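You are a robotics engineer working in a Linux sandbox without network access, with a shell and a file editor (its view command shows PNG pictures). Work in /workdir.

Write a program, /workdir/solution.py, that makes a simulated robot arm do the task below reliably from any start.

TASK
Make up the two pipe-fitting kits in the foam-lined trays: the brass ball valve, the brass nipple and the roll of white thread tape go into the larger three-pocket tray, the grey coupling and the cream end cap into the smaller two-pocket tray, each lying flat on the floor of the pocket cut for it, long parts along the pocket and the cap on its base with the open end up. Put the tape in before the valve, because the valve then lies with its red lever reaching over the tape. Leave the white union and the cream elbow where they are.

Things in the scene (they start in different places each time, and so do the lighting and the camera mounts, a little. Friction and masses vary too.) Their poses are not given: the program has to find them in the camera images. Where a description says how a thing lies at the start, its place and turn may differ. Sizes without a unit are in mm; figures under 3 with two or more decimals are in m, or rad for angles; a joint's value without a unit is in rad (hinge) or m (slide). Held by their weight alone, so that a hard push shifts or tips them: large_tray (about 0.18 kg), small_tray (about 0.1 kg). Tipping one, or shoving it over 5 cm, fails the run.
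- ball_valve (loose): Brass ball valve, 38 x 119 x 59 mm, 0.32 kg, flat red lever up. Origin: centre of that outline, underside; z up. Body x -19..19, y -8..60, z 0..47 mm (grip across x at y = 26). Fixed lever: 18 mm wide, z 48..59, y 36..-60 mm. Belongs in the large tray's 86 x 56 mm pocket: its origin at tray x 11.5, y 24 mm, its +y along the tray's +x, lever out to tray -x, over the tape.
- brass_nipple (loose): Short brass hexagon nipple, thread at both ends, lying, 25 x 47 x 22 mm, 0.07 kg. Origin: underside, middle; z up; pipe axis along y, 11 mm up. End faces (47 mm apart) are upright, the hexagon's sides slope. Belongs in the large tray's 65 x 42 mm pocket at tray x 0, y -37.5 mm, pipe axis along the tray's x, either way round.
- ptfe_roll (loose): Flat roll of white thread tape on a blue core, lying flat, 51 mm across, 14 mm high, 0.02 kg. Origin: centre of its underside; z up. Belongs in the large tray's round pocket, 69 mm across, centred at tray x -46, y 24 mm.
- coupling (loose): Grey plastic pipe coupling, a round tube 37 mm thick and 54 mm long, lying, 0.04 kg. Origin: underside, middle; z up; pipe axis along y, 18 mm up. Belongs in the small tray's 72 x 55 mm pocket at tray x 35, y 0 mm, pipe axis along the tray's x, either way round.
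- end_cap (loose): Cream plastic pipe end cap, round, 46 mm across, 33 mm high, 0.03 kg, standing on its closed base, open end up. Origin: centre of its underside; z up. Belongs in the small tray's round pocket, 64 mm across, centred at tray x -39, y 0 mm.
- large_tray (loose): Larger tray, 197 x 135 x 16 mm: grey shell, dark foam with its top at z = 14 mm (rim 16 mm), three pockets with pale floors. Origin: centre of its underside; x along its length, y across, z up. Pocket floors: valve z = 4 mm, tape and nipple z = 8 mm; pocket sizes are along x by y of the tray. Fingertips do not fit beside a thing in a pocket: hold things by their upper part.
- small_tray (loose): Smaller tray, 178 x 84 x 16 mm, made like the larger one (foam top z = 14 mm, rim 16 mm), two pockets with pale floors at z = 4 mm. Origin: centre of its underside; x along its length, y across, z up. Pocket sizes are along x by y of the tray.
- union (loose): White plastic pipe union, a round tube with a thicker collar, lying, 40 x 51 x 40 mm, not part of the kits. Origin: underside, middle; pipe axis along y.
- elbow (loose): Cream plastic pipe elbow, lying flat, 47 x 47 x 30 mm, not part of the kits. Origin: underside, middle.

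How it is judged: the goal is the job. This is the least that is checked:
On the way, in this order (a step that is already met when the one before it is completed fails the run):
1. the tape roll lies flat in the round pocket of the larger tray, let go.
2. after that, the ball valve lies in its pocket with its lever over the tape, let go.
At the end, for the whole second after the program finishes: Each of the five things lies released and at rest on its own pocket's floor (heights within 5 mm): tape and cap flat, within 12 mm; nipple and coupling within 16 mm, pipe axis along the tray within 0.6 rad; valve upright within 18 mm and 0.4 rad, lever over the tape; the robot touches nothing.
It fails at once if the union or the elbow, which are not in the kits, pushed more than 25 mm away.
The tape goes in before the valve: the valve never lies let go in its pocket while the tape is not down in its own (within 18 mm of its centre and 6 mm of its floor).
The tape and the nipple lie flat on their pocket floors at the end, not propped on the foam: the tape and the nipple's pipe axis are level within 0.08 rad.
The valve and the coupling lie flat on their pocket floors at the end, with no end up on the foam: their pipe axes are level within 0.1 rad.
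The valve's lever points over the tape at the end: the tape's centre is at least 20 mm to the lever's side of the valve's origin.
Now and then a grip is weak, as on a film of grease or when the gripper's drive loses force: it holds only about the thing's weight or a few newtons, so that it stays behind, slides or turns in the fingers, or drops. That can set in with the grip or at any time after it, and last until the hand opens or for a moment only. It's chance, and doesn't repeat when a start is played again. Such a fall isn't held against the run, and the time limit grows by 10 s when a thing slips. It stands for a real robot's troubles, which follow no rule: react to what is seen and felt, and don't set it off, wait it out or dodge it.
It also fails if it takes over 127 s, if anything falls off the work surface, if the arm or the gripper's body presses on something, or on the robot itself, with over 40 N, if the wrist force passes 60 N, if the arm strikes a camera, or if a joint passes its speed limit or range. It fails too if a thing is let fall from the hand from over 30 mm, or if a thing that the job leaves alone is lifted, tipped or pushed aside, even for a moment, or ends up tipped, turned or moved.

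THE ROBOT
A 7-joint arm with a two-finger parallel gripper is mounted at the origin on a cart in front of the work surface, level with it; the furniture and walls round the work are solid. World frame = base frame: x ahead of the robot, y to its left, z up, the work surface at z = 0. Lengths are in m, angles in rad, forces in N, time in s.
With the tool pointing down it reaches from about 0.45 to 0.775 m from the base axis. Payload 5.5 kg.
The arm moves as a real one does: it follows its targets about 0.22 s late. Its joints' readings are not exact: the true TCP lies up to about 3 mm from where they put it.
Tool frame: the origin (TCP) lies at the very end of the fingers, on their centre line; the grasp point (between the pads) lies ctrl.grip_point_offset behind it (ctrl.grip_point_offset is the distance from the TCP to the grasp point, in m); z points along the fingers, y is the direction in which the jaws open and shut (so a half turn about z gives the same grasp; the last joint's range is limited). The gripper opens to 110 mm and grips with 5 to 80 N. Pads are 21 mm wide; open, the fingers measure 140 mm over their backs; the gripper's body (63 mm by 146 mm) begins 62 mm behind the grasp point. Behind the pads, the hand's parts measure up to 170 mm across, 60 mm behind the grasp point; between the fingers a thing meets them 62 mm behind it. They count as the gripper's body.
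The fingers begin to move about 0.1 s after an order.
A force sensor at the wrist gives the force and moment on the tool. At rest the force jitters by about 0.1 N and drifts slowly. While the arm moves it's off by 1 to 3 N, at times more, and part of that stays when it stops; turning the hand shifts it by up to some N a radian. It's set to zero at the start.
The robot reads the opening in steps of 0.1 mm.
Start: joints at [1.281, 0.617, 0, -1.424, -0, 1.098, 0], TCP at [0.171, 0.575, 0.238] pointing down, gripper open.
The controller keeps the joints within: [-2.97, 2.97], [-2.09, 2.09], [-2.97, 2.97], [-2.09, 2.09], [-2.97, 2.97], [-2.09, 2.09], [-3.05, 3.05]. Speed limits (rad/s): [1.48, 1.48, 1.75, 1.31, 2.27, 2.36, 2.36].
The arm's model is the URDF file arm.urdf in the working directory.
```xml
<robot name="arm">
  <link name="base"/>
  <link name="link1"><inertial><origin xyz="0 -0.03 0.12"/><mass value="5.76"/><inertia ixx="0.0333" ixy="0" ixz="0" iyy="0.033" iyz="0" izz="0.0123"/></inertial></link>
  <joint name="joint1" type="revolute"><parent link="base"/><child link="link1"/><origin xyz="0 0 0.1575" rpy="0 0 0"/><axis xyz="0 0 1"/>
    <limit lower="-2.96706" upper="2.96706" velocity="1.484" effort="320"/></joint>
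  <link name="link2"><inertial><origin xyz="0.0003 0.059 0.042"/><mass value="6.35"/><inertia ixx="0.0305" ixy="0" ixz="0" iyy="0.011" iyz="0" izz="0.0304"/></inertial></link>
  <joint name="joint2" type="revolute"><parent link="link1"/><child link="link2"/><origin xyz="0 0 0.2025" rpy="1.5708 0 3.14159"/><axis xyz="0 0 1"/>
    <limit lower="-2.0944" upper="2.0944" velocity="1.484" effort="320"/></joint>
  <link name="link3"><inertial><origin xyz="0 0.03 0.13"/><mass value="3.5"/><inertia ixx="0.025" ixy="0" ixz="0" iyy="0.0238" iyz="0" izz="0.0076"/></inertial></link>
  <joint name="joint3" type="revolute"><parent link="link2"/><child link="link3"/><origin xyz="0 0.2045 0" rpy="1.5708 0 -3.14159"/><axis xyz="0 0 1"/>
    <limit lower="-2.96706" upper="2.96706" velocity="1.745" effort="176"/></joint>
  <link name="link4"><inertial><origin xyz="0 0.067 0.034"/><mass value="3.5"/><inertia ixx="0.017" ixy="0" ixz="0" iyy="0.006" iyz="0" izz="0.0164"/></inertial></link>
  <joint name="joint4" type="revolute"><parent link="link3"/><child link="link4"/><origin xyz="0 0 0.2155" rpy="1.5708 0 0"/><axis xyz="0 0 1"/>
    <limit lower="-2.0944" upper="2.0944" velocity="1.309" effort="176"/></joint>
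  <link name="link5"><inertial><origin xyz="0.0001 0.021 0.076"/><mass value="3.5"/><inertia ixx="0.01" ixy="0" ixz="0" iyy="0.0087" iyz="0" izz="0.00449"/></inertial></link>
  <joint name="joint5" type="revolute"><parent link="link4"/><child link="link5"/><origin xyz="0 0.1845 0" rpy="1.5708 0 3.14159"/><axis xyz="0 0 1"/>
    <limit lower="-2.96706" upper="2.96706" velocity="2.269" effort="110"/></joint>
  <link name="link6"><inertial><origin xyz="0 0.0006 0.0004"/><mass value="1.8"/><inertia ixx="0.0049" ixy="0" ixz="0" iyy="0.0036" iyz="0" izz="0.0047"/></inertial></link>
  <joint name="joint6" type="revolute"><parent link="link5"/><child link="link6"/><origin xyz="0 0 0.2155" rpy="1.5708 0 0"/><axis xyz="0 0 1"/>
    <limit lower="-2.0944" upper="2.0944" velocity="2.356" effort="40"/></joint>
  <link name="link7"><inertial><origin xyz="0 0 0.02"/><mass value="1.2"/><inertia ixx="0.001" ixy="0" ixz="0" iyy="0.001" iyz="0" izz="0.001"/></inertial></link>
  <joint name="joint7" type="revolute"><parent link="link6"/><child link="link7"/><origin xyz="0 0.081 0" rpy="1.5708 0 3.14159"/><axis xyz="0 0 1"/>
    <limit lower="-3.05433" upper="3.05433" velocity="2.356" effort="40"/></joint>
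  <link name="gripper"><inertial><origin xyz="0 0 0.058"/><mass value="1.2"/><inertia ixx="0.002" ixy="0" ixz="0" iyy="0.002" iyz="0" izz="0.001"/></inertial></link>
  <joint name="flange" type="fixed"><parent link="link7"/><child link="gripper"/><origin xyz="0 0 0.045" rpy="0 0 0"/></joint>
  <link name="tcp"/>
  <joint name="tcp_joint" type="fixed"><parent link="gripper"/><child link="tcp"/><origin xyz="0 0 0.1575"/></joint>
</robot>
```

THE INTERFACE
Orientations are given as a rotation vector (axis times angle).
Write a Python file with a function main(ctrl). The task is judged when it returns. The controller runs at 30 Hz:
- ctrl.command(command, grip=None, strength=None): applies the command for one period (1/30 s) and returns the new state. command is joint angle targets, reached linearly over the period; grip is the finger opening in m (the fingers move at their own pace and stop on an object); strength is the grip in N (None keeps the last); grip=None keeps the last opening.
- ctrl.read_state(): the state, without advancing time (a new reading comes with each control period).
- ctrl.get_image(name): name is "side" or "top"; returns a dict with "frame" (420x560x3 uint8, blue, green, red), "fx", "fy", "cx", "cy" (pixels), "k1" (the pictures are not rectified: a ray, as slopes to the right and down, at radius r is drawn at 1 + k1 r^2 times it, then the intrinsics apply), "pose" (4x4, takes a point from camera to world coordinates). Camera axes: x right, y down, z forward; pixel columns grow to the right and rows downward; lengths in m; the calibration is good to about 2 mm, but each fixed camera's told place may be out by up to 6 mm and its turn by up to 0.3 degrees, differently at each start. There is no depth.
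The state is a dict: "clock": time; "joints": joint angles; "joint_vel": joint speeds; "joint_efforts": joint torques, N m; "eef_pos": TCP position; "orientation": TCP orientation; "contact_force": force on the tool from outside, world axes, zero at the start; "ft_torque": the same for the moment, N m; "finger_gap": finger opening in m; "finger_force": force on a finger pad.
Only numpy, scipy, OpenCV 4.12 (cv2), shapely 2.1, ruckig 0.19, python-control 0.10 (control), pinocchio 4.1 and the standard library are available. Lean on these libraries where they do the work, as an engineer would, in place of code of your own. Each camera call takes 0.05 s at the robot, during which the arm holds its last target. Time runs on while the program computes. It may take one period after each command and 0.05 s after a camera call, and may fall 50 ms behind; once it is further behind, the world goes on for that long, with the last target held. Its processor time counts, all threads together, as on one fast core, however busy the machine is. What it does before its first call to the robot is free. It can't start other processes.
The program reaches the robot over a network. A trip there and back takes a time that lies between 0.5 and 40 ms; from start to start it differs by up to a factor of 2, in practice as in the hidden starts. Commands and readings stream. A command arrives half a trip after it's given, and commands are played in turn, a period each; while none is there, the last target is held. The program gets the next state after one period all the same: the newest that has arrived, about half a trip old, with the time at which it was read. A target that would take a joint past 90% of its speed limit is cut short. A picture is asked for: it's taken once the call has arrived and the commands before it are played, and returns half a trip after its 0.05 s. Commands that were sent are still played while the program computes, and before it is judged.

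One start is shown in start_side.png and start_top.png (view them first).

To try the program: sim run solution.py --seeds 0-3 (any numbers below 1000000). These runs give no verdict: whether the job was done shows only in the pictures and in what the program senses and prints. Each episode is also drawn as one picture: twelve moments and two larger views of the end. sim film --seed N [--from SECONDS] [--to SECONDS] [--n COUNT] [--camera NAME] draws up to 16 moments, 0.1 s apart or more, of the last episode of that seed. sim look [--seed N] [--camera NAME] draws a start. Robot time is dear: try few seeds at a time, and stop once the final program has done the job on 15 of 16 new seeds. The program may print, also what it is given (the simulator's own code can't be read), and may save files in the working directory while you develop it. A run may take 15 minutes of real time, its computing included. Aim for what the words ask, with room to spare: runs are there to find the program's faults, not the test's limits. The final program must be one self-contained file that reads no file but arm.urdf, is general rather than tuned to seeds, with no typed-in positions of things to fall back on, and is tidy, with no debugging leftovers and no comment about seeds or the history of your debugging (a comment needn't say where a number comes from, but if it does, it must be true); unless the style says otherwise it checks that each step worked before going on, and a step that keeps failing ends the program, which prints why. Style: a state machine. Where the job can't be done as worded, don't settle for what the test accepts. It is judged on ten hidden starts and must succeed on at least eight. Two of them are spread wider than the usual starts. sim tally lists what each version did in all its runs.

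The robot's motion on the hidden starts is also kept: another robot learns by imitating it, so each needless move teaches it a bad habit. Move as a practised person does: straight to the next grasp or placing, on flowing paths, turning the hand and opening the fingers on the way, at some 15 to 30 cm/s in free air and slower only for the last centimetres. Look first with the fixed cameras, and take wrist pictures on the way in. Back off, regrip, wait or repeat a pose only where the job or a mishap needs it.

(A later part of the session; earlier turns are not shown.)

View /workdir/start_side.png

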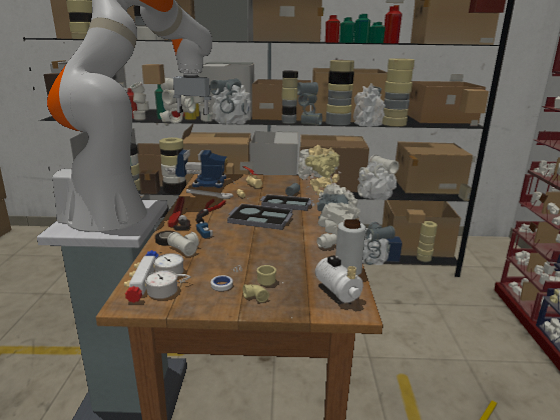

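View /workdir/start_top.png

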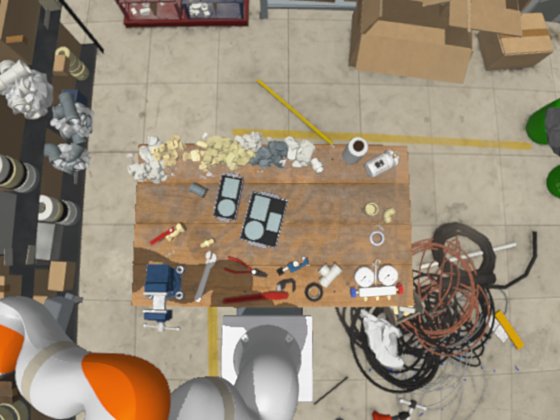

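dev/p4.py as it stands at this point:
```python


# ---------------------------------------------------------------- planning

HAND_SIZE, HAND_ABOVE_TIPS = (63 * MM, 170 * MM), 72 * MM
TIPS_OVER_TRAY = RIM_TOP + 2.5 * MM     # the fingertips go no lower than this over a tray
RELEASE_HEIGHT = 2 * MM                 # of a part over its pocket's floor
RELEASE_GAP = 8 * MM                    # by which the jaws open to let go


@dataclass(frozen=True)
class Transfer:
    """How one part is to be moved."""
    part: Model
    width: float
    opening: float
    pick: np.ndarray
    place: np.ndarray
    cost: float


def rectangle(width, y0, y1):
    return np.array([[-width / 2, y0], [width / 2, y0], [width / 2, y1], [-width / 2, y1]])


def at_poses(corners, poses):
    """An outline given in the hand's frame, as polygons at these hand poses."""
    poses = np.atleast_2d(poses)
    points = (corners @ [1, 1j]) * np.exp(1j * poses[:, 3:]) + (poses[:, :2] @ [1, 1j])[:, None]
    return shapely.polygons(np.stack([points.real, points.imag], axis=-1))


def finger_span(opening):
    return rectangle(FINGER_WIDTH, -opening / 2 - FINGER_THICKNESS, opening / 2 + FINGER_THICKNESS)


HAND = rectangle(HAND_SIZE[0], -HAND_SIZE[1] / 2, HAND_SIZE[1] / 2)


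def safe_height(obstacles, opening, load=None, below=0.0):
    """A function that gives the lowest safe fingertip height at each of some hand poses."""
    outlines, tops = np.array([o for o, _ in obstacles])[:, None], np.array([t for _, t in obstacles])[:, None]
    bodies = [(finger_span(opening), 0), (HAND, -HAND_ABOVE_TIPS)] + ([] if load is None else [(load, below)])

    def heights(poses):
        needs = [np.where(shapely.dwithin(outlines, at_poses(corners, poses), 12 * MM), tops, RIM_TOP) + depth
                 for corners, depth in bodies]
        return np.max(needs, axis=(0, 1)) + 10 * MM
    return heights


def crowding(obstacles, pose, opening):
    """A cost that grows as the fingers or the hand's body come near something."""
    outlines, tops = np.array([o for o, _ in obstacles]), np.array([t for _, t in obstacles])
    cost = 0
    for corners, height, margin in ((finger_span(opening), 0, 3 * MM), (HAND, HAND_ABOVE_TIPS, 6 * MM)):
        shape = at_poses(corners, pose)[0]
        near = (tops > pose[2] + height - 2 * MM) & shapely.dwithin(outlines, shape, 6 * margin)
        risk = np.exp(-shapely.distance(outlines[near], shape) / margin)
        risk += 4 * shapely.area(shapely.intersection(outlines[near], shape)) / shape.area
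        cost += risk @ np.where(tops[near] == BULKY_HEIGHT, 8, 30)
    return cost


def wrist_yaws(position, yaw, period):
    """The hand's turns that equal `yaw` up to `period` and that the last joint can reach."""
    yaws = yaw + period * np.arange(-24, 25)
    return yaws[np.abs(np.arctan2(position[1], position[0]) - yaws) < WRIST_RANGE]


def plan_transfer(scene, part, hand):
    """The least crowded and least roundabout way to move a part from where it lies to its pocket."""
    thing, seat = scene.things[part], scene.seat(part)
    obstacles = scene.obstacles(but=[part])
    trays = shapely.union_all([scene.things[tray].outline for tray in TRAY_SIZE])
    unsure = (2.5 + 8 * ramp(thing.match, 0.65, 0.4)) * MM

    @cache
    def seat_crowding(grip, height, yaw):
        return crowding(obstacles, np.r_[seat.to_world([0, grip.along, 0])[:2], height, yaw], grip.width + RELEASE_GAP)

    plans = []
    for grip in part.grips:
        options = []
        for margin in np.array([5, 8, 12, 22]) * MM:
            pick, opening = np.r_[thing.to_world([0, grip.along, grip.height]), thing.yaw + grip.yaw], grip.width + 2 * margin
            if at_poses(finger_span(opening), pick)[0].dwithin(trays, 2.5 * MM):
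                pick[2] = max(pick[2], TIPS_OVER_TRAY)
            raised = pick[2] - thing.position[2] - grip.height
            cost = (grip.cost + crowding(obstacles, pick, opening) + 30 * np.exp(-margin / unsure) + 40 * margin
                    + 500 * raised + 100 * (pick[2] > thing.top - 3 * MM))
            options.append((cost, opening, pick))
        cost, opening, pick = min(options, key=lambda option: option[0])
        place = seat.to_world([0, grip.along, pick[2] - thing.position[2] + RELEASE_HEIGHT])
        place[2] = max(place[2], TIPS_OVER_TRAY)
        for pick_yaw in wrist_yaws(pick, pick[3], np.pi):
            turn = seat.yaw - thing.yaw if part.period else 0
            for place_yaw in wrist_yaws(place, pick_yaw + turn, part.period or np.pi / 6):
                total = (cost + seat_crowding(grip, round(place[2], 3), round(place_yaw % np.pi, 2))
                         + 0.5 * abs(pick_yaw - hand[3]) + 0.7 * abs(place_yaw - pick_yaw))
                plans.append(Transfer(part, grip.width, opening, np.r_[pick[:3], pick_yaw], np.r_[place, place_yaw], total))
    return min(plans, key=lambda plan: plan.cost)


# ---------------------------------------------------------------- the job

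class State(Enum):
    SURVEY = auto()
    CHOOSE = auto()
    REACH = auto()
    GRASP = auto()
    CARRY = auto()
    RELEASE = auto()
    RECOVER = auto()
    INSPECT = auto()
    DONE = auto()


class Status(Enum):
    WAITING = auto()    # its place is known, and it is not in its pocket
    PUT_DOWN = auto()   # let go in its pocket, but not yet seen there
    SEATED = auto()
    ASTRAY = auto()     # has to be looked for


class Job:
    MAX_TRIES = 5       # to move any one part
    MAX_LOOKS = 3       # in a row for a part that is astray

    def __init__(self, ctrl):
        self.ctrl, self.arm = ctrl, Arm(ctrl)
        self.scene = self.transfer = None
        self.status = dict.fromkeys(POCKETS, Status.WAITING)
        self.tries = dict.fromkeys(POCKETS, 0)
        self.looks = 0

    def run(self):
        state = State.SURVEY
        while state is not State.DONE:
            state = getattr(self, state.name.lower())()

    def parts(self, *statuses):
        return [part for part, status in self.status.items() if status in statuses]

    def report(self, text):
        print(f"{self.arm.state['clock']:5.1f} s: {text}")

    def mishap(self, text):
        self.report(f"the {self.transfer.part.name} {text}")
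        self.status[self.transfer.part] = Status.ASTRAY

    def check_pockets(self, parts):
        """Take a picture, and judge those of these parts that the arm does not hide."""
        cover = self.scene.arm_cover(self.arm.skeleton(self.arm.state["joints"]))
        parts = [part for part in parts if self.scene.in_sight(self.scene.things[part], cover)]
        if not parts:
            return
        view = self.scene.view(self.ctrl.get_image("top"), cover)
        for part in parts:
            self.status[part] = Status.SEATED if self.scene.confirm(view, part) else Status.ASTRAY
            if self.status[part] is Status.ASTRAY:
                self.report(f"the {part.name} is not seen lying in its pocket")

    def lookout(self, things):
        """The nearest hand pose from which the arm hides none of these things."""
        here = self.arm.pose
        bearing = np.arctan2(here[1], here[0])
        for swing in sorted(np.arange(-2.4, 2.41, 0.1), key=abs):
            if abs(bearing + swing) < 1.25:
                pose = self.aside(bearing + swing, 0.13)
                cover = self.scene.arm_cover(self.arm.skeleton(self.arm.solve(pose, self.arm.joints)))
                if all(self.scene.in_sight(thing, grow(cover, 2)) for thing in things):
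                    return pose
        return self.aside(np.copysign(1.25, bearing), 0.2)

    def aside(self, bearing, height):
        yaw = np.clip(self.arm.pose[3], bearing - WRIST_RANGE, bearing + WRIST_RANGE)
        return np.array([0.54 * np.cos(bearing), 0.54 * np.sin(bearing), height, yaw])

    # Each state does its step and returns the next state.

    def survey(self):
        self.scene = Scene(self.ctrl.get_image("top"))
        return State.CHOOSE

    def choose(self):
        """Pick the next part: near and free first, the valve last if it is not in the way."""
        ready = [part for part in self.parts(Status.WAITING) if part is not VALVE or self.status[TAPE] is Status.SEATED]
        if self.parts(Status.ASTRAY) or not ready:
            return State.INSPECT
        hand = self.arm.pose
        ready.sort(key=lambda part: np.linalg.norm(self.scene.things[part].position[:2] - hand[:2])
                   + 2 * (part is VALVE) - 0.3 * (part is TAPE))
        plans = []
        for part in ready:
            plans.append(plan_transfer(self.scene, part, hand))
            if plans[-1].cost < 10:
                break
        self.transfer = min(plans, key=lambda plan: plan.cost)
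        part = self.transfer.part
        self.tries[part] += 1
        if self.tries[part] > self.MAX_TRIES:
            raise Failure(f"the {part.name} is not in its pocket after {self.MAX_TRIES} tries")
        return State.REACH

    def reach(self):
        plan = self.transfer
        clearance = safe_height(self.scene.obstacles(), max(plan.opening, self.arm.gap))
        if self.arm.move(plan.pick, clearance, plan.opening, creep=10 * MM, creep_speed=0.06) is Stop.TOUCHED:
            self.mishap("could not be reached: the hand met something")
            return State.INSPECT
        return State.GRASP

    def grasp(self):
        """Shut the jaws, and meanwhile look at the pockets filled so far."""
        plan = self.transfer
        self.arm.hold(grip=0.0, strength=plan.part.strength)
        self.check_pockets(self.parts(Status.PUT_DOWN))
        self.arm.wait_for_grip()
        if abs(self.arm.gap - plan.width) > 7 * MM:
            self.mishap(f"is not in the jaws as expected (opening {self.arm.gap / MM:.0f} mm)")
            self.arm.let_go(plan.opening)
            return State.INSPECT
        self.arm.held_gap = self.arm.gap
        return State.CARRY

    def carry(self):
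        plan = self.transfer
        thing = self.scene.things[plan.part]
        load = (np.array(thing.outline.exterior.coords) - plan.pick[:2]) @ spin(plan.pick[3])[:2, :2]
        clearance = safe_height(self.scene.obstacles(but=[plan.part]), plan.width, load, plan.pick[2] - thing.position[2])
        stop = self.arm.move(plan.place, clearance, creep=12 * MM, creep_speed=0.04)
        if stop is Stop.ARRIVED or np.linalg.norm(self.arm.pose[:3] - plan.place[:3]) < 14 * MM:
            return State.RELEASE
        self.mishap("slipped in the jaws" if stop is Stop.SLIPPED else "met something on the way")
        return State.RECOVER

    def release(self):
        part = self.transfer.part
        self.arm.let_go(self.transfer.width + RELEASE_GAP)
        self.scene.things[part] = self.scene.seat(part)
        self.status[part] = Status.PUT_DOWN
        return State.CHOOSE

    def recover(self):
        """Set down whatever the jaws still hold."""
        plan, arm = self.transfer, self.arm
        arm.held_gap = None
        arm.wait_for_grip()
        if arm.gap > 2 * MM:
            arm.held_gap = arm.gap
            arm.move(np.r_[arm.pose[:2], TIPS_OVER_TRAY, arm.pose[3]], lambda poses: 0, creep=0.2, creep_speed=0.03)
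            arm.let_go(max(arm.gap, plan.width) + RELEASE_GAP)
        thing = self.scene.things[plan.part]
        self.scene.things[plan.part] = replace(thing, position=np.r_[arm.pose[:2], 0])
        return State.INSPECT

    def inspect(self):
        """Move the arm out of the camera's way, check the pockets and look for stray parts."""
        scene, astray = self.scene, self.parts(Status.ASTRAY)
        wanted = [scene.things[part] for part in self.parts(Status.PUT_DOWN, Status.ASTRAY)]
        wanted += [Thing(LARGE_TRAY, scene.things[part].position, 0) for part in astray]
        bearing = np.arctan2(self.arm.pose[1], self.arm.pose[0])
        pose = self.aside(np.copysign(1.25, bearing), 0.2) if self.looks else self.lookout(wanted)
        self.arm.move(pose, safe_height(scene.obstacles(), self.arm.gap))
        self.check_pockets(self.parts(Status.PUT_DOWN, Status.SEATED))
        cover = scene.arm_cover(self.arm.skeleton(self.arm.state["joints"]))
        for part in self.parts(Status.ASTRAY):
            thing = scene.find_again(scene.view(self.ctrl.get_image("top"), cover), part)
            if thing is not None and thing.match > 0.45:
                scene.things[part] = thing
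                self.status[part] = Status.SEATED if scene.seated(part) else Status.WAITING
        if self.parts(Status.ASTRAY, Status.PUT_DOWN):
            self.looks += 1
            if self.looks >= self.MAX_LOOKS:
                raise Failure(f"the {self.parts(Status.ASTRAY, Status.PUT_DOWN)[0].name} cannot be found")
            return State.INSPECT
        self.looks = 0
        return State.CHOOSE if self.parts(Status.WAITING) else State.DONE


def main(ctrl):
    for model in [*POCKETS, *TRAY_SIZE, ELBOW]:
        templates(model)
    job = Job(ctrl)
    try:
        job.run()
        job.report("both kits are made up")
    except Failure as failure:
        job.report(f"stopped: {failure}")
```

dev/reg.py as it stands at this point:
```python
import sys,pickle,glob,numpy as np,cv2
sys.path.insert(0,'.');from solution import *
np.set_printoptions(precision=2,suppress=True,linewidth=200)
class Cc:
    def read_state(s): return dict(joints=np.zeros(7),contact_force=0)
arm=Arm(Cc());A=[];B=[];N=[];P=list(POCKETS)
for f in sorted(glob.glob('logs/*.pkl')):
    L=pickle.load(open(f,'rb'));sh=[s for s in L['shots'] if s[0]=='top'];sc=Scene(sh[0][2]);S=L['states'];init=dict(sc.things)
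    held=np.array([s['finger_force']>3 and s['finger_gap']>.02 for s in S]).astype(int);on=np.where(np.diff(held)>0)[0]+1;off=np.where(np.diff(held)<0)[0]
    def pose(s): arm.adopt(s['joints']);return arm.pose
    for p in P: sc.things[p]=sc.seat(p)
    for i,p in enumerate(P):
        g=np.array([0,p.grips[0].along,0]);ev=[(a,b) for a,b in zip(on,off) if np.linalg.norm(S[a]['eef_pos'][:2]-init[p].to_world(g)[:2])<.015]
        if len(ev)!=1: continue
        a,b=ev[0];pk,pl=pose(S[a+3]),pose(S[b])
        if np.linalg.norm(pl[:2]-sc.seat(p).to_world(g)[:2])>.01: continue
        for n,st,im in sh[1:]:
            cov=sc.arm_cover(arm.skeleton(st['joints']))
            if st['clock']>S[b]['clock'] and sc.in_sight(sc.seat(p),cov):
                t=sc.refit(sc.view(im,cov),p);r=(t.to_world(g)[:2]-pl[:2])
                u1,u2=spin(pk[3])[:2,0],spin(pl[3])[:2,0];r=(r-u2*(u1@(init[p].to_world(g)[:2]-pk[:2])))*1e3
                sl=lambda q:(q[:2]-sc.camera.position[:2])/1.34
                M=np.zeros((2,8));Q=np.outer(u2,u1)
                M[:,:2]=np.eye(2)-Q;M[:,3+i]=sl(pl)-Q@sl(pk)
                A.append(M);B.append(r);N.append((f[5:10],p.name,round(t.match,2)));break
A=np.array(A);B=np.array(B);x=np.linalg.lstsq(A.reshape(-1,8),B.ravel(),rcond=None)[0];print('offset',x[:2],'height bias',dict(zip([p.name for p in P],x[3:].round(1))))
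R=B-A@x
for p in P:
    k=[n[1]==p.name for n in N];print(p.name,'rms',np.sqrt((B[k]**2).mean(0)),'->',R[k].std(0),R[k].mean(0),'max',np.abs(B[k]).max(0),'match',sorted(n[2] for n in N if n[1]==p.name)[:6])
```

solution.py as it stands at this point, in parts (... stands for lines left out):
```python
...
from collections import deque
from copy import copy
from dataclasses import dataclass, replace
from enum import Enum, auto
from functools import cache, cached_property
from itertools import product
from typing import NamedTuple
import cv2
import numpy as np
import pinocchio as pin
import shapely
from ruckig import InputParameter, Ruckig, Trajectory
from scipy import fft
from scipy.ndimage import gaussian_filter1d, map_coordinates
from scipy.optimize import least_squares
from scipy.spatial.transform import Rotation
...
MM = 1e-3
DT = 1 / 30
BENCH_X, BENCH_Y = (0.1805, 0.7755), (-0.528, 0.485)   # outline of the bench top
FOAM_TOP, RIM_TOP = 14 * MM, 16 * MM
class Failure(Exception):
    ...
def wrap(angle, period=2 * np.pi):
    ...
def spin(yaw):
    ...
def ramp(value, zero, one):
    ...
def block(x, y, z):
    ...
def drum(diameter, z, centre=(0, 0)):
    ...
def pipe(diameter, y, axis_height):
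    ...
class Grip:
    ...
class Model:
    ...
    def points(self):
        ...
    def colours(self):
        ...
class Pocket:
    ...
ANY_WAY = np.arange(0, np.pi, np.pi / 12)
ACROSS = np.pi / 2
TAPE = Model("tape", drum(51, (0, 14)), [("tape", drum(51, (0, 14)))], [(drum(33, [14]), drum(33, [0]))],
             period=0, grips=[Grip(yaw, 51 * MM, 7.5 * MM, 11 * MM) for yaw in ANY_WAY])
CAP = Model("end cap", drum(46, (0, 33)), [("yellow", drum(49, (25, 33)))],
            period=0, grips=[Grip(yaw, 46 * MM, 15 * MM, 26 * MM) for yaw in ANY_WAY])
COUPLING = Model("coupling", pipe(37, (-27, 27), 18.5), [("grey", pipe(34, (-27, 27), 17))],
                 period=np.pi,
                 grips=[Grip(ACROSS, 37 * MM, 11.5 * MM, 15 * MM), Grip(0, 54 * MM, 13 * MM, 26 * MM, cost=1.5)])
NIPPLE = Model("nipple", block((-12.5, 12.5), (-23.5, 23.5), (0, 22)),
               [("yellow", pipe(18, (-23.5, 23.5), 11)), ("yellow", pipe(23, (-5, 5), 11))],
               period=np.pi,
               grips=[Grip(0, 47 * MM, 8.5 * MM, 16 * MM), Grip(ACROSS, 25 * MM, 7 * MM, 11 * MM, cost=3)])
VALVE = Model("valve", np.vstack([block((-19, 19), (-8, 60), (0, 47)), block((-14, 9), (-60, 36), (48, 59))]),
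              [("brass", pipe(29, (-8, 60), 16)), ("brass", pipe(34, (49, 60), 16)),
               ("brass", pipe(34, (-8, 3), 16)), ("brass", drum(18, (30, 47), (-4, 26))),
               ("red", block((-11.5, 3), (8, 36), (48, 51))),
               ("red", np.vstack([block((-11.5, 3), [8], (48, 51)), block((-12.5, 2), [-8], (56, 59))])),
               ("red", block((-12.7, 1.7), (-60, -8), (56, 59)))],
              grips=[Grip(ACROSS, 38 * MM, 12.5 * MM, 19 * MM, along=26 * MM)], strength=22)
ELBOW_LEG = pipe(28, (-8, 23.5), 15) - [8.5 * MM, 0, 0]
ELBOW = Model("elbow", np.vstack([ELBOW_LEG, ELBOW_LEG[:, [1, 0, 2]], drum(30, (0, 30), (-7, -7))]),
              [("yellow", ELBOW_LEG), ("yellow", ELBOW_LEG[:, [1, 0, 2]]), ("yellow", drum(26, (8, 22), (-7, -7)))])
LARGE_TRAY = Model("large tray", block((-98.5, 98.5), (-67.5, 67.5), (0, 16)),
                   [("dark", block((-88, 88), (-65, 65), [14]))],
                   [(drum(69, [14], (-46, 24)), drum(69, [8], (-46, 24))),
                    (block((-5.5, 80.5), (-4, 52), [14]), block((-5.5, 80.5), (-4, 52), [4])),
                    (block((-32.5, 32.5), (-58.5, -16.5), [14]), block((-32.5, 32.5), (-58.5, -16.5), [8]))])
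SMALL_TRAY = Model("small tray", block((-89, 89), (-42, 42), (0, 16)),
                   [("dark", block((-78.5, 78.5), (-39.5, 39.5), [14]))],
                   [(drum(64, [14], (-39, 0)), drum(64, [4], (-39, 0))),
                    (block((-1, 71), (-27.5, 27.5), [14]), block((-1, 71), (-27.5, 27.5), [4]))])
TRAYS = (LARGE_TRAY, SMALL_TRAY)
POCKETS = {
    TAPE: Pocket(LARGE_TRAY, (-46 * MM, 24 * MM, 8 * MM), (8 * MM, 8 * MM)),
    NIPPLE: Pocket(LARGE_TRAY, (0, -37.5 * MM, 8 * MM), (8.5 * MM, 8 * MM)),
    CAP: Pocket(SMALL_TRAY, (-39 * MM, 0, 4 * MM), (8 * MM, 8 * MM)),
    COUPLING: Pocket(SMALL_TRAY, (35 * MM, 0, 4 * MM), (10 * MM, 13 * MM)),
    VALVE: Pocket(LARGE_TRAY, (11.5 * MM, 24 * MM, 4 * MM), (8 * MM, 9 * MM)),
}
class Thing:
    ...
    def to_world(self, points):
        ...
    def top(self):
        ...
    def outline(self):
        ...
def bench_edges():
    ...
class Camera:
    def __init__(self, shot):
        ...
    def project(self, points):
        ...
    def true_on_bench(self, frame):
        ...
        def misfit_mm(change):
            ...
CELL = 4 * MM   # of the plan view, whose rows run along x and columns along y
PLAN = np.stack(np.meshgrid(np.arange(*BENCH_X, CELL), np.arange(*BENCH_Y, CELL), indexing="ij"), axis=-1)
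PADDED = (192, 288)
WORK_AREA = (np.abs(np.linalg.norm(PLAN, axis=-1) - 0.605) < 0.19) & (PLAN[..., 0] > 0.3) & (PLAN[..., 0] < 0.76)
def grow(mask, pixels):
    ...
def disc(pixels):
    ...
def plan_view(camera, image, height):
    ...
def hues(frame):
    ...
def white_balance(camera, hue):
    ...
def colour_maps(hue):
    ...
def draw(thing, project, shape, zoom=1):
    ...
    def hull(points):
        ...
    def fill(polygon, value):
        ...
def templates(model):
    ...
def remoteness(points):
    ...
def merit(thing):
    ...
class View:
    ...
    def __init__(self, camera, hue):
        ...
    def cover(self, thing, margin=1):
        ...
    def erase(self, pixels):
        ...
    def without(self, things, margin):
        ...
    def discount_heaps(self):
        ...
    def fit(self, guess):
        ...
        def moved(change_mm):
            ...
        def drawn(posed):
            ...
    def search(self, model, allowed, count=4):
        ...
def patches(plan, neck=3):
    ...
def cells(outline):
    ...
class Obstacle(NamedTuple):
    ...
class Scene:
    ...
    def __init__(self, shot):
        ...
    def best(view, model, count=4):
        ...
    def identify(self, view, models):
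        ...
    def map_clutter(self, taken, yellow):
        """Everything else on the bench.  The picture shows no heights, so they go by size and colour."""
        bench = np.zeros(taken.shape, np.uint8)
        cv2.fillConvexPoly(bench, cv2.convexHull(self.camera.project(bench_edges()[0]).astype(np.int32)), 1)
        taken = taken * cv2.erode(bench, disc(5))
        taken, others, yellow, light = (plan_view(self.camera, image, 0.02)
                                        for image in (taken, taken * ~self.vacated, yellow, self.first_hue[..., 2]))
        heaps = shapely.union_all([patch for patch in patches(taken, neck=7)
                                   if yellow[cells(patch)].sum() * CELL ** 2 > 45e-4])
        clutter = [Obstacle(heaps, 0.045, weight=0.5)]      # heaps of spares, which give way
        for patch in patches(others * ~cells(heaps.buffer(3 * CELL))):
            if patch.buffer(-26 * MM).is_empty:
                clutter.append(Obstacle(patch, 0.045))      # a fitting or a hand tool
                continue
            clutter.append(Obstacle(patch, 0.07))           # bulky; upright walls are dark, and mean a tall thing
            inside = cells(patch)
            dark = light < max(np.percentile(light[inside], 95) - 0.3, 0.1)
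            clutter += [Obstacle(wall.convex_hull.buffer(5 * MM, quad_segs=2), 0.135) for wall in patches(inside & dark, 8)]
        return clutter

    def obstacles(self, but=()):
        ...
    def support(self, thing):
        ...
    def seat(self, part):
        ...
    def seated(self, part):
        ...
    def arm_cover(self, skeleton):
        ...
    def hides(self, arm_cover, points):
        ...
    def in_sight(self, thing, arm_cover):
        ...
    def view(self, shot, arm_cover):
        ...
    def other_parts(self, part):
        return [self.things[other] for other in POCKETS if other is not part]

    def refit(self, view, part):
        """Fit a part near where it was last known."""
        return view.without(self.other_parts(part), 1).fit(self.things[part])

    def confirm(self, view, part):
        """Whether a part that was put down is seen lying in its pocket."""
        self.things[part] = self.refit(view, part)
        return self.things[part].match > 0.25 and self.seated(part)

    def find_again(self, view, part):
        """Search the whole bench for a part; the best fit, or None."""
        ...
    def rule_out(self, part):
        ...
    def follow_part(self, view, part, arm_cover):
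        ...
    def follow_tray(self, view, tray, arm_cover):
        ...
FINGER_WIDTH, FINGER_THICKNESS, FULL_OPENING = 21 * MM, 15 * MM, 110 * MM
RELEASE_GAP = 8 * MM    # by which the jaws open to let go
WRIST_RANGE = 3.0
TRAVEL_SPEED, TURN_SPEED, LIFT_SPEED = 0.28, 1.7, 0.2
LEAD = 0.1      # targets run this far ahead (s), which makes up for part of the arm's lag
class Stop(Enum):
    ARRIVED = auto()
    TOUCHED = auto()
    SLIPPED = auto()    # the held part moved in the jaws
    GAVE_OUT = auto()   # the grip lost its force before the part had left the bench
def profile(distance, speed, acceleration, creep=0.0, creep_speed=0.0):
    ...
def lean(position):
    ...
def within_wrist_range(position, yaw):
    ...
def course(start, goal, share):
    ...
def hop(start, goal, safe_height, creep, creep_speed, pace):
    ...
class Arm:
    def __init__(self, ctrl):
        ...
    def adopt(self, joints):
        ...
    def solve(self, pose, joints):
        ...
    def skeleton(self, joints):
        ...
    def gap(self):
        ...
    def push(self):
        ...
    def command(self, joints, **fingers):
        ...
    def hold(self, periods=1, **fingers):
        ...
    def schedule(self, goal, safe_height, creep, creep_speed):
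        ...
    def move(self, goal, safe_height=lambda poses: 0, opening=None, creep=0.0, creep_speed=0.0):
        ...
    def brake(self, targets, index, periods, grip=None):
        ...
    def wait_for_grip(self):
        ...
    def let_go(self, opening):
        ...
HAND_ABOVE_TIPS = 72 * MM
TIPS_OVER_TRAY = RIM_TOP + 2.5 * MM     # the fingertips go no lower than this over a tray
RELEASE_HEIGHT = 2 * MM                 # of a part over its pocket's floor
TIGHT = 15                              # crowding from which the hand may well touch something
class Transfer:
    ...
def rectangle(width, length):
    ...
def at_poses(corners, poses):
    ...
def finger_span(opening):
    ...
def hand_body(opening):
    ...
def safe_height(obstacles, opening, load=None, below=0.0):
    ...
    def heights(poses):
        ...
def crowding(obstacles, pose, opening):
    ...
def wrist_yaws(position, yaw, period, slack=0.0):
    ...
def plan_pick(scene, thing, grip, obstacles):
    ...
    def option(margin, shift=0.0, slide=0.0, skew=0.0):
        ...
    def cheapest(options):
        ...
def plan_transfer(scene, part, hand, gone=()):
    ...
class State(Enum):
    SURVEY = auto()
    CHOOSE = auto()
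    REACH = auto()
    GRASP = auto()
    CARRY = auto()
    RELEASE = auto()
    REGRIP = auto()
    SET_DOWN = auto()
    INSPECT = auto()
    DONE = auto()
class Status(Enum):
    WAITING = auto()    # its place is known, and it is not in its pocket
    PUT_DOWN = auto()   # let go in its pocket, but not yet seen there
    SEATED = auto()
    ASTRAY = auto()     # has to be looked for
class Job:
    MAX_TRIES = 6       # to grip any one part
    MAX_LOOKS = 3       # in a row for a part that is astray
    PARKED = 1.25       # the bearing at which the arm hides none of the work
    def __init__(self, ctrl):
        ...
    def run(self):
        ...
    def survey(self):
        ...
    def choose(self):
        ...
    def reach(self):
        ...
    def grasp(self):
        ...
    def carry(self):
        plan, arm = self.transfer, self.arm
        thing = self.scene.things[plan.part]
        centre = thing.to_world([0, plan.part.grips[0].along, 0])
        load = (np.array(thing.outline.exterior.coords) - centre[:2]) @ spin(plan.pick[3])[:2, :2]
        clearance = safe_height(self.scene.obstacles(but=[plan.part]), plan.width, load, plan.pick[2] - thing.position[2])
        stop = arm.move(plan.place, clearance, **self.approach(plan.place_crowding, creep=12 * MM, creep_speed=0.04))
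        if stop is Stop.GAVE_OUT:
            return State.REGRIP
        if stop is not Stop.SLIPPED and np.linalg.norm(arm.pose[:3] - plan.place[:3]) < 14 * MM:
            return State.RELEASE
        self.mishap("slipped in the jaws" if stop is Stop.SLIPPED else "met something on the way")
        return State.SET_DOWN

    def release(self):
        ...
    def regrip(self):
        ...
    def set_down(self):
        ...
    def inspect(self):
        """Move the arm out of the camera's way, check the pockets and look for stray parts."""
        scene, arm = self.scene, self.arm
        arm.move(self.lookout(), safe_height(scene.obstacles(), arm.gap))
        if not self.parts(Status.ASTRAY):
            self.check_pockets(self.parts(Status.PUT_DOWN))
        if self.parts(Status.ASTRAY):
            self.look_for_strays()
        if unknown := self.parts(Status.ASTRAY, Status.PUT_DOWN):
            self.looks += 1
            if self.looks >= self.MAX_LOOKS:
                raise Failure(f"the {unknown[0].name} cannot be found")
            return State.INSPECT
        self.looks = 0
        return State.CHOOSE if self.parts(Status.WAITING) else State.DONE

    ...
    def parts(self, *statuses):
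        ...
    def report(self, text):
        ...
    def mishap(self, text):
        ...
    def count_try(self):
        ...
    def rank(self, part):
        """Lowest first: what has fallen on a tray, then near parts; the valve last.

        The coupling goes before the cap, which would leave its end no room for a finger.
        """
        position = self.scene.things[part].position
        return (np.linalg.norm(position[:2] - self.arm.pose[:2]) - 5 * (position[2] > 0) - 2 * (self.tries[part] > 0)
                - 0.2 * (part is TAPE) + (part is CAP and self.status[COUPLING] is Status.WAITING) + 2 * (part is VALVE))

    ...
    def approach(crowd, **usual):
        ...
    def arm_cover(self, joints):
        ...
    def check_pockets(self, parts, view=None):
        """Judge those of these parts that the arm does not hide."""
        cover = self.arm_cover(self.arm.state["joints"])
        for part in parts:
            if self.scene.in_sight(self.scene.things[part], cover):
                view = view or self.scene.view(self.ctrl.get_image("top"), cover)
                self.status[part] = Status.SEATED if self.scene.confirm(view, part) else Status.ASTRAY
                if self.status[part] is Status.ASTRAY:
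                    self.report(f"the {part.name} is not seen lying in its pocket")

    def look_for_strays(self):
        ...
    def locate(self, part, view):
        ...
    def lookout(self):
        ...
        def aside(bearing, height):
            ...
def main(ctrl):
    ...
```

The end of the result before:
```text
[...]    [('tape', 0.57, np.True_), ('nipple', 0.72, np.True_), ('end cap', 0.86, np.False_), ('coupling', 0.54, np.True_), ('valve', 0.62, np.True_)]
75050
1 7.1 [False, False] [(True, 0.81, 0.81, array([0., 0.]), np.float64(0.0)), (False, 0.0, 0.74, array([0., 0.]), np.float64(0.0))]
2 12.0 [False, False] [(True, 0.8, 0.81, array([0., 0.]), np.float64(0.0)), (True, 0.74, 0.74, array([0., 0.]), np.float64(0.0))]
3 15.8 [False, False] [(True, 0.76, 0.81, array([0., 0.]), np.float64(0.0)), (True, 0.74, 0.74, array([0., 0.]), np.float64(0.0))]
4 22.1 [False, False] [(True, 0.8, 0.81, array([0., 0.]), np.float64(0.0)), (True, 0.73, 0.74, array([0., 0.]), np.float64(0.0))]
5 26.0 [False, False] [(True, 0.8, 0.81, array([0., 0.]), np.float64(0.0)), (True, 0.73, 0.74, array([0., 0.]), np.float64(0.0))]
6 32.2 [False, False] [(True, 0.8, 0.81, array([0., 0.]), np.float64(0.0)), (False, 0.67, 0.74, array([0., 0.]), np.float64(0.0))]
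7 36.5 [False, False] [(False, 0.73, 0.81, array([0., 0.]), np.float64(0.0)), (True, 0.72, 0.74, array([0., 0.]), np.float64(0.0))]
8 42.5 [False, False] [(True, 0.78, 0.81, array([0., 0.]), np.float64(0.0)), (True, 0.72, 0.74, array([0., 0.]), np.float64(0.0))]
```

```bash
cd /workdir && python3 - <<'EOF'
import pickle,cv2,numpy as np
rows=[]
for k,ii in (('64871',(0,3,4,6)),('64724',(0,5,8,10))):
    L=pickle.load(open('logs/%s.pkl'%k,'rb'));sh=[s for s in L['shots'] if s[0]=='top']
    rows.append(np.hstack([cv2.resize(sh[i][2]['frame'][130:310,150:410],None,fx=1.8,fy=1.8,interpolation=cv2.INTER_CUBIC) for i in ii]))
cv2.imwrite('/tmp/a.png',np.vstack(rows))
EOF
```

View /tmp/a.png

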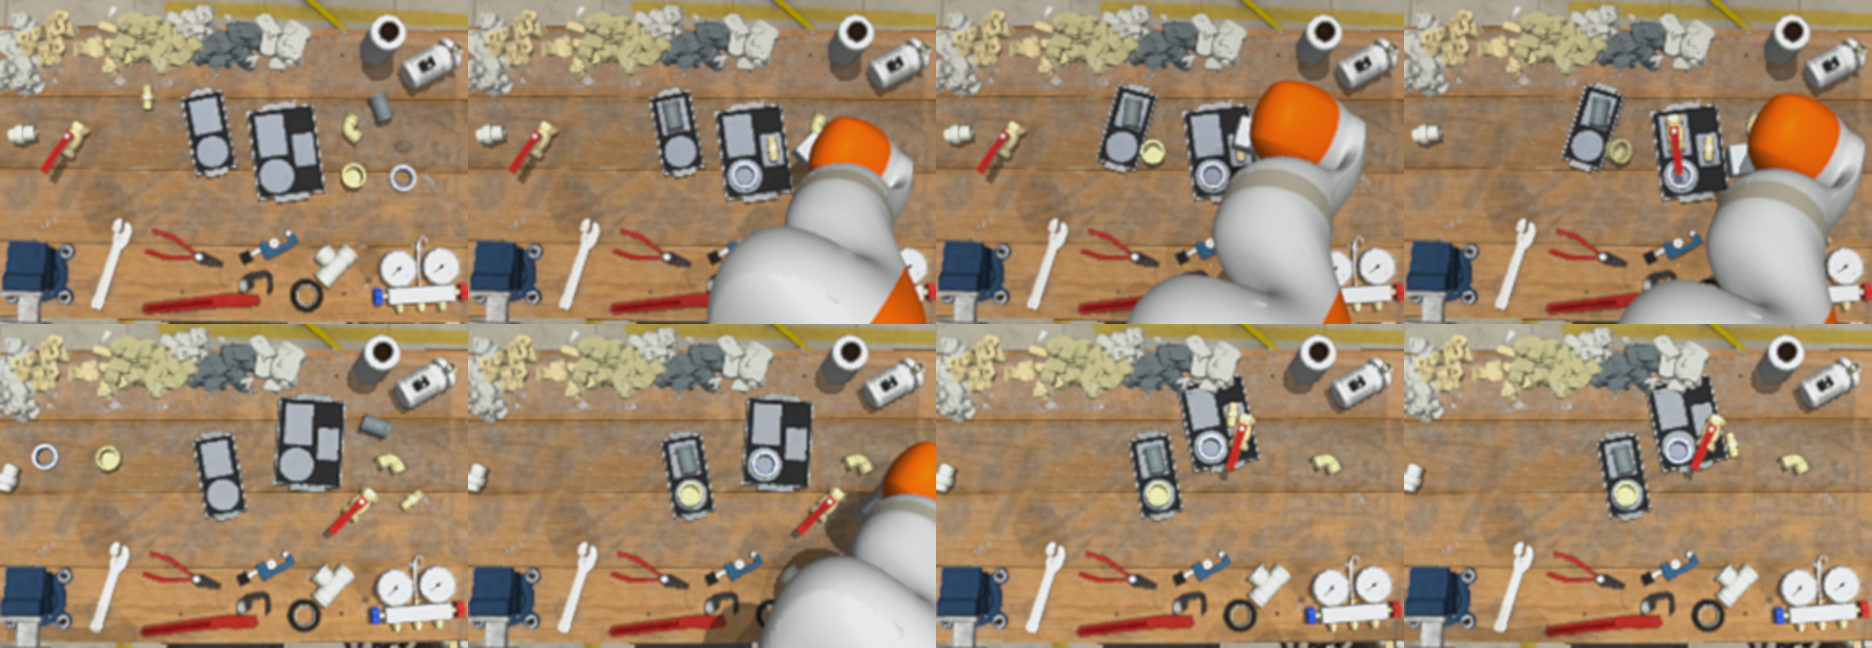

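```bash
cd /workdir && cat > /tmp/e.py <<'EOF'
s=open('solution.py').read()
def R(a,b):
    global s
    assert s.count(a)==1,(s.count(a),a); s=s.replace(a,b)
R('''    def confirm(self, view, part):
''','''    def stands(self, view, tray):
        """Whether a tray is seen where it was last known."""
        known = self.things[tray]
        fit = view.fit(known)
        return fit.match > 0.65 * known.match and fit.outline.hausdorff_distance(known.outline) < 6 * MM

    def confirm(self, view, part):
''')
R('''        """Judge those of these parts that the arm does not hide."""
        cover = self.arm_cover(self.arm.state["joints"])
        for part in parts:
            if self.scene.in_sight(self.scene.things[part], cover):
                view = view or self.scene.view(self.ctrl.get_image("top"), cover)
                self.status[part] = Status.SEATED if self.scene.confirm(view, part) else Status.ASTRAY
''','''        """Judge those of these parts that the arm does not hide and whose tray is seen in its place."""
        scene, cover = self.scene, self.arm_cover(self.arm.state["joints"])
        for part in parts:
            if not scene.in_sight(scene.things[part], cover):
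                continue
            view = view or scene.view(self.ctrl.get_image("top"), cover)
            if scene.stands(view, POCKETS[part].tray):
                self.status[part] = Status.SEATED if scene.confirm(view, part) else Status.ASTRAY
''')
R('''        if self.parts(Status.ASTRAY):
            self.look_for_strays()
''','''        if self.parts(Status.ASTRAY, Status.PUT_DOWN):
            self.look_for_strays()
''')
R('''raise Failure(f"the {unknown[0].name} cannot be found")''','''raise Failure(f"the {unknown[0].name} or its tray cannot be found")''')
open('solution.py','w').write(s)
EOF
python3 /tmp/e.py
cat > dev/t17.py <<'EOF'
import sys,pickle,numpy as np,cv2,glob,time
sys.path.insert(0,'.');from solution import *
np.set_printoptions(precision=3,suppress=True,linewidth=200)
class Cc:
    def read_state(s): return dict(joints=np.zeros(7),contact_force=0)
arm=Arm(Cc());n=0;T=[]
for f in glob.glob('logs/*.pkl'):
  L=pickle.load(open(f,'rb'));sh=[s for s in L['shots'] if s[0]=='top'];sc=Scene(sh[0][2])
  for i,(_,st,im) in enumerate(sh[1:],1):
    c=sc.arm_cover(arm.skeleton(st['joints']));v=sc.view(im,c)
    for t in TRAYS:
        vis=[q.name for q in POCKETS if POCKETS[q].tray is t and sc.in_sight(sc.seat(q),c)]
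        if not vis: continue
        t0=time.process_time();k=sc.things[t];ft=v.fit(k);T.append(time.process_time()-t0);h=ft.outline.hausdorff_distance(k.outline);n+=1
        if ft.match<.8*k.match or h>.0025: print(f,i,t.name,vis,sc.in_sight(k,c),round(ft.match/k.match,2),round(h*1e3,1))
print(n,np.mean(T),max(T))
EOF
python3 dev/t17.py
```

```text
logs/91980.pkl 3 small tray ['end cap', 'coupling'] False 0.8 1.2
logs/76932.pkl 4 large tray ['nipple'] False 0.69 2.0
logs/76932.pkl 7 large tray ['tape', 'valve'] False 0.56 1.7
logs/99204.pkl 5 large tray ['tape', 'valve'] False 0.79 0.4
logs/99204.pkl 6 large tray ['nipple'] False 0.58 1.0
logs/99204.pkl 6 small tray ['end cap', 'coupling'] False 0.79 0.5
logs/90660.pkl 7 large tray ['valve'] False 0.78 0.8
logs/64724.pkl 8 large tray ['tape', 'nipple', 'valve'] True 0.17 2.2
logs/64724.pkl 9 large tray ['tape', 'nipple', 'valve'] True 0.17 2.1
logs/64724.pkl 10 large tray ['tape', 'nipple', 'valve'] True 0.17 2.1
logs/64724.pkl 11 large tray ['tape', 'valve'] False 0.21 1.4
logs/64724.pkl 12 large tray ['tape', 'nipple', 'valve'] True 0.18 1.1
logs/64724.pkl 13 large tray ['tape', 'valve'] False 0.21 1.8
logs/64724.pkl 14 large tray ['tape', 'nipple', 'valve'] True 0.18 1.4
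logs/64724.pkl 15 large tray ['tape', 'valve'] False 0.21 1.7
logs/64724.pkl 16 large tray ['tape', 'nipple', 'valve'] True 0.17 1.4
logs/64724.pkl 17 large tray ['tape', 'valve'] False 0.21 1.9
logs/64724.pkl 18 large tray ['tape', 'nipple', 'valve'] True 0.17 1.4
logs/91028.pkl 3 large tray ['tape', 'valve'] False 0.75 1.4
logs/67015.pkl 5 large tray ['tape', 'nipple', 'valve'] True 0.48 2.6
logs/67015.pkl 6 large tray ['tape', 'nipple', 'valve'] True 0.48 2.8
logs/64871.pkl 4 small tray ['end cap', 'coupling'] True 0.23 1.2
logs/64871.pkl 5 small tray ['end cap', 'coupling'] True 0.2 0.6
logs/64871.pkl 6 small tray ['end cap', 'coupling'] True 0.2 0.6
logs/68187.pkl 4 small tray ['end cap', 'coupling'] True 0.99 8.3
logs/68187.pkl 5 small tray ['end cap', 'coupling'] True 0.99 8.3
logs/68187.pkl 6 small tray ['end cap', 'coupling'] True 0.96 7.3
logs/68187.pkl 8 small tray ['end cap', 'coupling'] False 0.87 7.9
234 0.010407976871794879 0.020547537000000116
```

```bash
cd /workdir && python3 - <<'EOF'
s=open('solution.py').read()
a='''        fit = view.fit(known)
        return fit.match > 0.65 * known.match and fit.outline.hausdorff_distance(known.outline) < 6 * MM
'''
assert a in s
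s=s.replace(a,'''        fit, visible = view.fit(known), 1 - view.hidden[view.cover(known)].mean()
        return fit.match > 0.65 * visible * known.match and fit.outline.hausdorff_distance(known.outline) < 6 * MM
''')
open('solution.py','w').write(s)
EOF
sed -i 's/if ft.match<.8\*k.match or h>.0025/if not sc.stands(v,t)/' dev/t17.py; python3 dev/t17.py | awk '{print $1}' | uniq -c; ls -lt logs
```

```text
     11 logs/64724.pkl
      2 logs/67015.pkl
      3 logs/64871.pkl
      4 logs/68187.pkl
      1 234
total 111736
-rw-r--r-- 1 agent agent 15099583 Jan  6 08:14 64724.pkl
-rw-r--r-- 1 agent agent  5503992 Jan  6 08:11 67015.pkl
-rw-r--r-- 1 agent agent  5459881 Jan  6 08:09 64871.pkl
-rw-r--r-- 1 agent agent  7000865 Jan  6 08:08 75050.pkl
-rw-r--r-- 1 agent agent  4788110 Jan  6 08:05 91028.pkl
-rw-r--r-- 1 agent agent  4722999 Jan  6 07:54 69486.pkl
-rw-r--r-- 1 agent agent  3236101 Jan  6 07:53 74162.pkl
-rw-r--r-- 1 agent agent  6185224 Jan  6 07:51 99204.pkl
-rw-r--r-- 1 agent agent  4685715 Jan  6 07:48 96690.pkl
-rw-r--r-- 1 agent agent  3981908 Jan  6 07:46 71859.pkl
-rw-r--r-- 1 agent agent  6985640 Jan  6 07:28 68187.pkl
-rw-r--r-- 1 agent agent   518097 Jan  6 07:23 cap2.png
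-rw-r--r-- 1 agent agent   516341 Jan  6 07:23 cap1.png
-rw-r--r-- 1 agent agent   577673 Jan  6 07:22 cap0.png
-rw-r--r-- 1 agent agent  7592838 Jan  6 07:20 66141.pkl
-rw-r--r-- 1 agent agent  4727724 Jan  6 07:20 91980.pkl
-rw-r--r-- 1 agent agent  6178924 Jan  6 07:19 76932.pkl
-rw-r--r-- 1 agent agent  4840619 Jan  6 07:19 92850.pkl
-rw-r--r-- 1 agent agent  4692015 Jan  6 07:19 67269.pkl
-rw-r--r-- 1 agent agent  4690440 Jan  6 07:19 92182.pkl
-rw-r--r-- 1 agent agent  6199399 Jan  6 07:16 90884.pkl
-rw-r--r-- 1 agent agent  6182074 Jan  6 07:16 90660.pkl
```

```bash
cd /workdir && python3 -m pyflakes solution.py 2>&1 | head; awk 'length>120{print FILENAME": "FNR": "length}' solution.py; cat solution.py dev/trace.py > dev/run.py; sim run dev/run.py --seeds 23
```

```text
solution.py: 488: 124
solution.py: 1067: 122
solution.py: 1149: 121
seed 23: ran (34.58 s, 0.75 s of it while the program computed)
  peaks (forces smoothed over 0.04 s; joint_speed as a share of its limit): {'wrist_N': 5.25, 'joint_speed': 0.8}
  printed:
      3.1 nipple m0.78 [0.388 0.367 0.009 2.768] [ 0.463 -0.001  0.019  1.625] open 69 gap 47.0 cost 14.7
       check nipple True m0.77 [0.4 0.7] turn -0.27
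      8.5 tape m0.70 [ 0.643 -0.291  0.007  0.   ] [ 0.429  0.068  0.019 -0.524] open 75 gap 49.0 cost 2.0
       move Stop.SLIPPED 9.125 [ 0.635 -0.279  0.055 -0.017] goal [ 0.429  0.068  0.019 -0.524] gap 0.00044
      9.1 s: the tape slipped in the jaws
       found ('tape', array([ 0.642, -0.289,  0.   ]), np.float64(0.0), 0.71)
       check nipple True m0.76 [0.3 0.9] turn -0.29
     13.2 tape m0.71 [ 0.642 -0.289  0.007 -0.262] [ 0.429  0.068  0.019 -0.262] open 75 gap 49.4 cost 1.0
       check tape True m0.56 [-0.5 -0.1] turn 0.00
     18.9 coupling m0.86 [ 0.522 -0.311  0.011  0.407] [ 0.563 -0.154  0.018 -0.15 ] open 61 gap 36.7 cost 1.3
       check coupling True m0.59 [ 3.9 -2.1] turn -0.02
     23.2 end cap m0.88 [ 0.391 -0.238  0.015 -0.262] [ 0.489 -0.143  0.021 -0.262] open 70 gap 45.3 cost 0.7
       check end cap True m0.88 [0.1 0.2] turn 0.00
     28.8 valve m0.69 [0.482 0.413 0.013 2.039] [ 0.511  0.052  0.019 -0.196] open 62 gap 36.9 cost 3.4
       check valve True m0.67 [ 0.6 -0.5] turn 0.02
     33.1 s: both kits are made up
    log 74162
seed 23 drawn, picture: /workdir/pics/film_42_23.png
1 run
```

```bash
cd /workdir && cat > /tmp/e.py <<'EOF'
s=open('solution.py').read()
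def R(a,b):
    global s
    assert s.count(a)==1,(s.count(a),a); s=s.replace(a,b)
R('''            clutter += [Obstacle(wall.convex_hull.buffer(5 * MM, quad_segs=2), 0.135) for wall in patches(inside & dark, 8)]
''','''            for wall in patches(inside & dark, neck=8):
                clutter.append(Obstacle(wall.convex_hull.buffer(5 * MM, quad_segs=2), 0.135))
''')
R('''        clearance = safe_height(self.scene.obstacles(but=[plan.part]), plan.width, load, plan.pick[2] - thing.position[2])
''','''        below = plan.pick[2] - thing.position[2]
        clearance = safe_height(self.scene.obstacles(but=[plan.part]), plan.width, load, below)
''')
R('''        return (np.linalg.norm(position[:2] - self.arm.pose[:2]) - 5 * (position[2] > 0) - 2 * (self.tries[part] > 0)
                - 0.2 * (part is TAPE) + (part is CAP and self.status[COUPLING] is Status.WAITING) + 2 * (part is VALVE))
''','''        urgency = 5 * (position[2] > 0) + 2 * (self.tries[part] > 0) + 0.2 * (part is TAPE)
        delay = (part is CAP and self.status[COUPLING] is Status.WAITING) + 2 * (part is VALVE)
        return np.linalg.norm(position[:2] - self.arm.pose[:2]) + delay - urgency
''')
open('solution.py','w').write(s)
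EOF
python3 /tmp/e.py; sim run solution.py --seeds 200-203
```

```text
seed 200: ran (36.12 s, 1.22 s of it while the program computed)
  peaks (forces smoothed over 0.04 s; joint_speed as a share of its limit): {'wrist_N': 5.49, 'joint_speed': 0.64}
  printed:
     34.8 s: both kits are made up
seed 201: ran (33.87 s, 0.88 s of it while the program computed)
  peaks (forces smoothed over 0.04 s; joint_speed as a share of its limit): {'wrist_N': 5.22, 'joint_speed': 0.58}
  printed:
     21.2 s: the grip on the end cap is weak: gripping again
     32.5 s: both kits are made up
seed 202: ran (32.24 s, 1.11 s of it while the program computed)
  peaks (forces smoothed over 0.04 s; joint_speed as a share of its limit): {'wrist_N': 4.47, 'joint_speed': 0.63}
  printed:
     30.9 s: both kits are made up
seed 203: ran (29.23 s, 1.07 s of it while the program computed)
  peaks (forces smoothed over 0.04 s; joint_speed as a share of its limit): {'wrist_N': 6.08, 'joint_speed': 0.75}
  printed:
     27.9 s: both kits are made up
seed 200 drawn, picture: /workdir/pics/film_46_200.png
seed 201 drawn, picture: /workdir/pics/film_46_201.png
seed 202 drawn, picture: /workdir/pics/film_46_202.png
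seed 203 drawn, picture: /workdir/pics/film_46_203.png
4 run
```

View /workdir/pics/film_46_200.png

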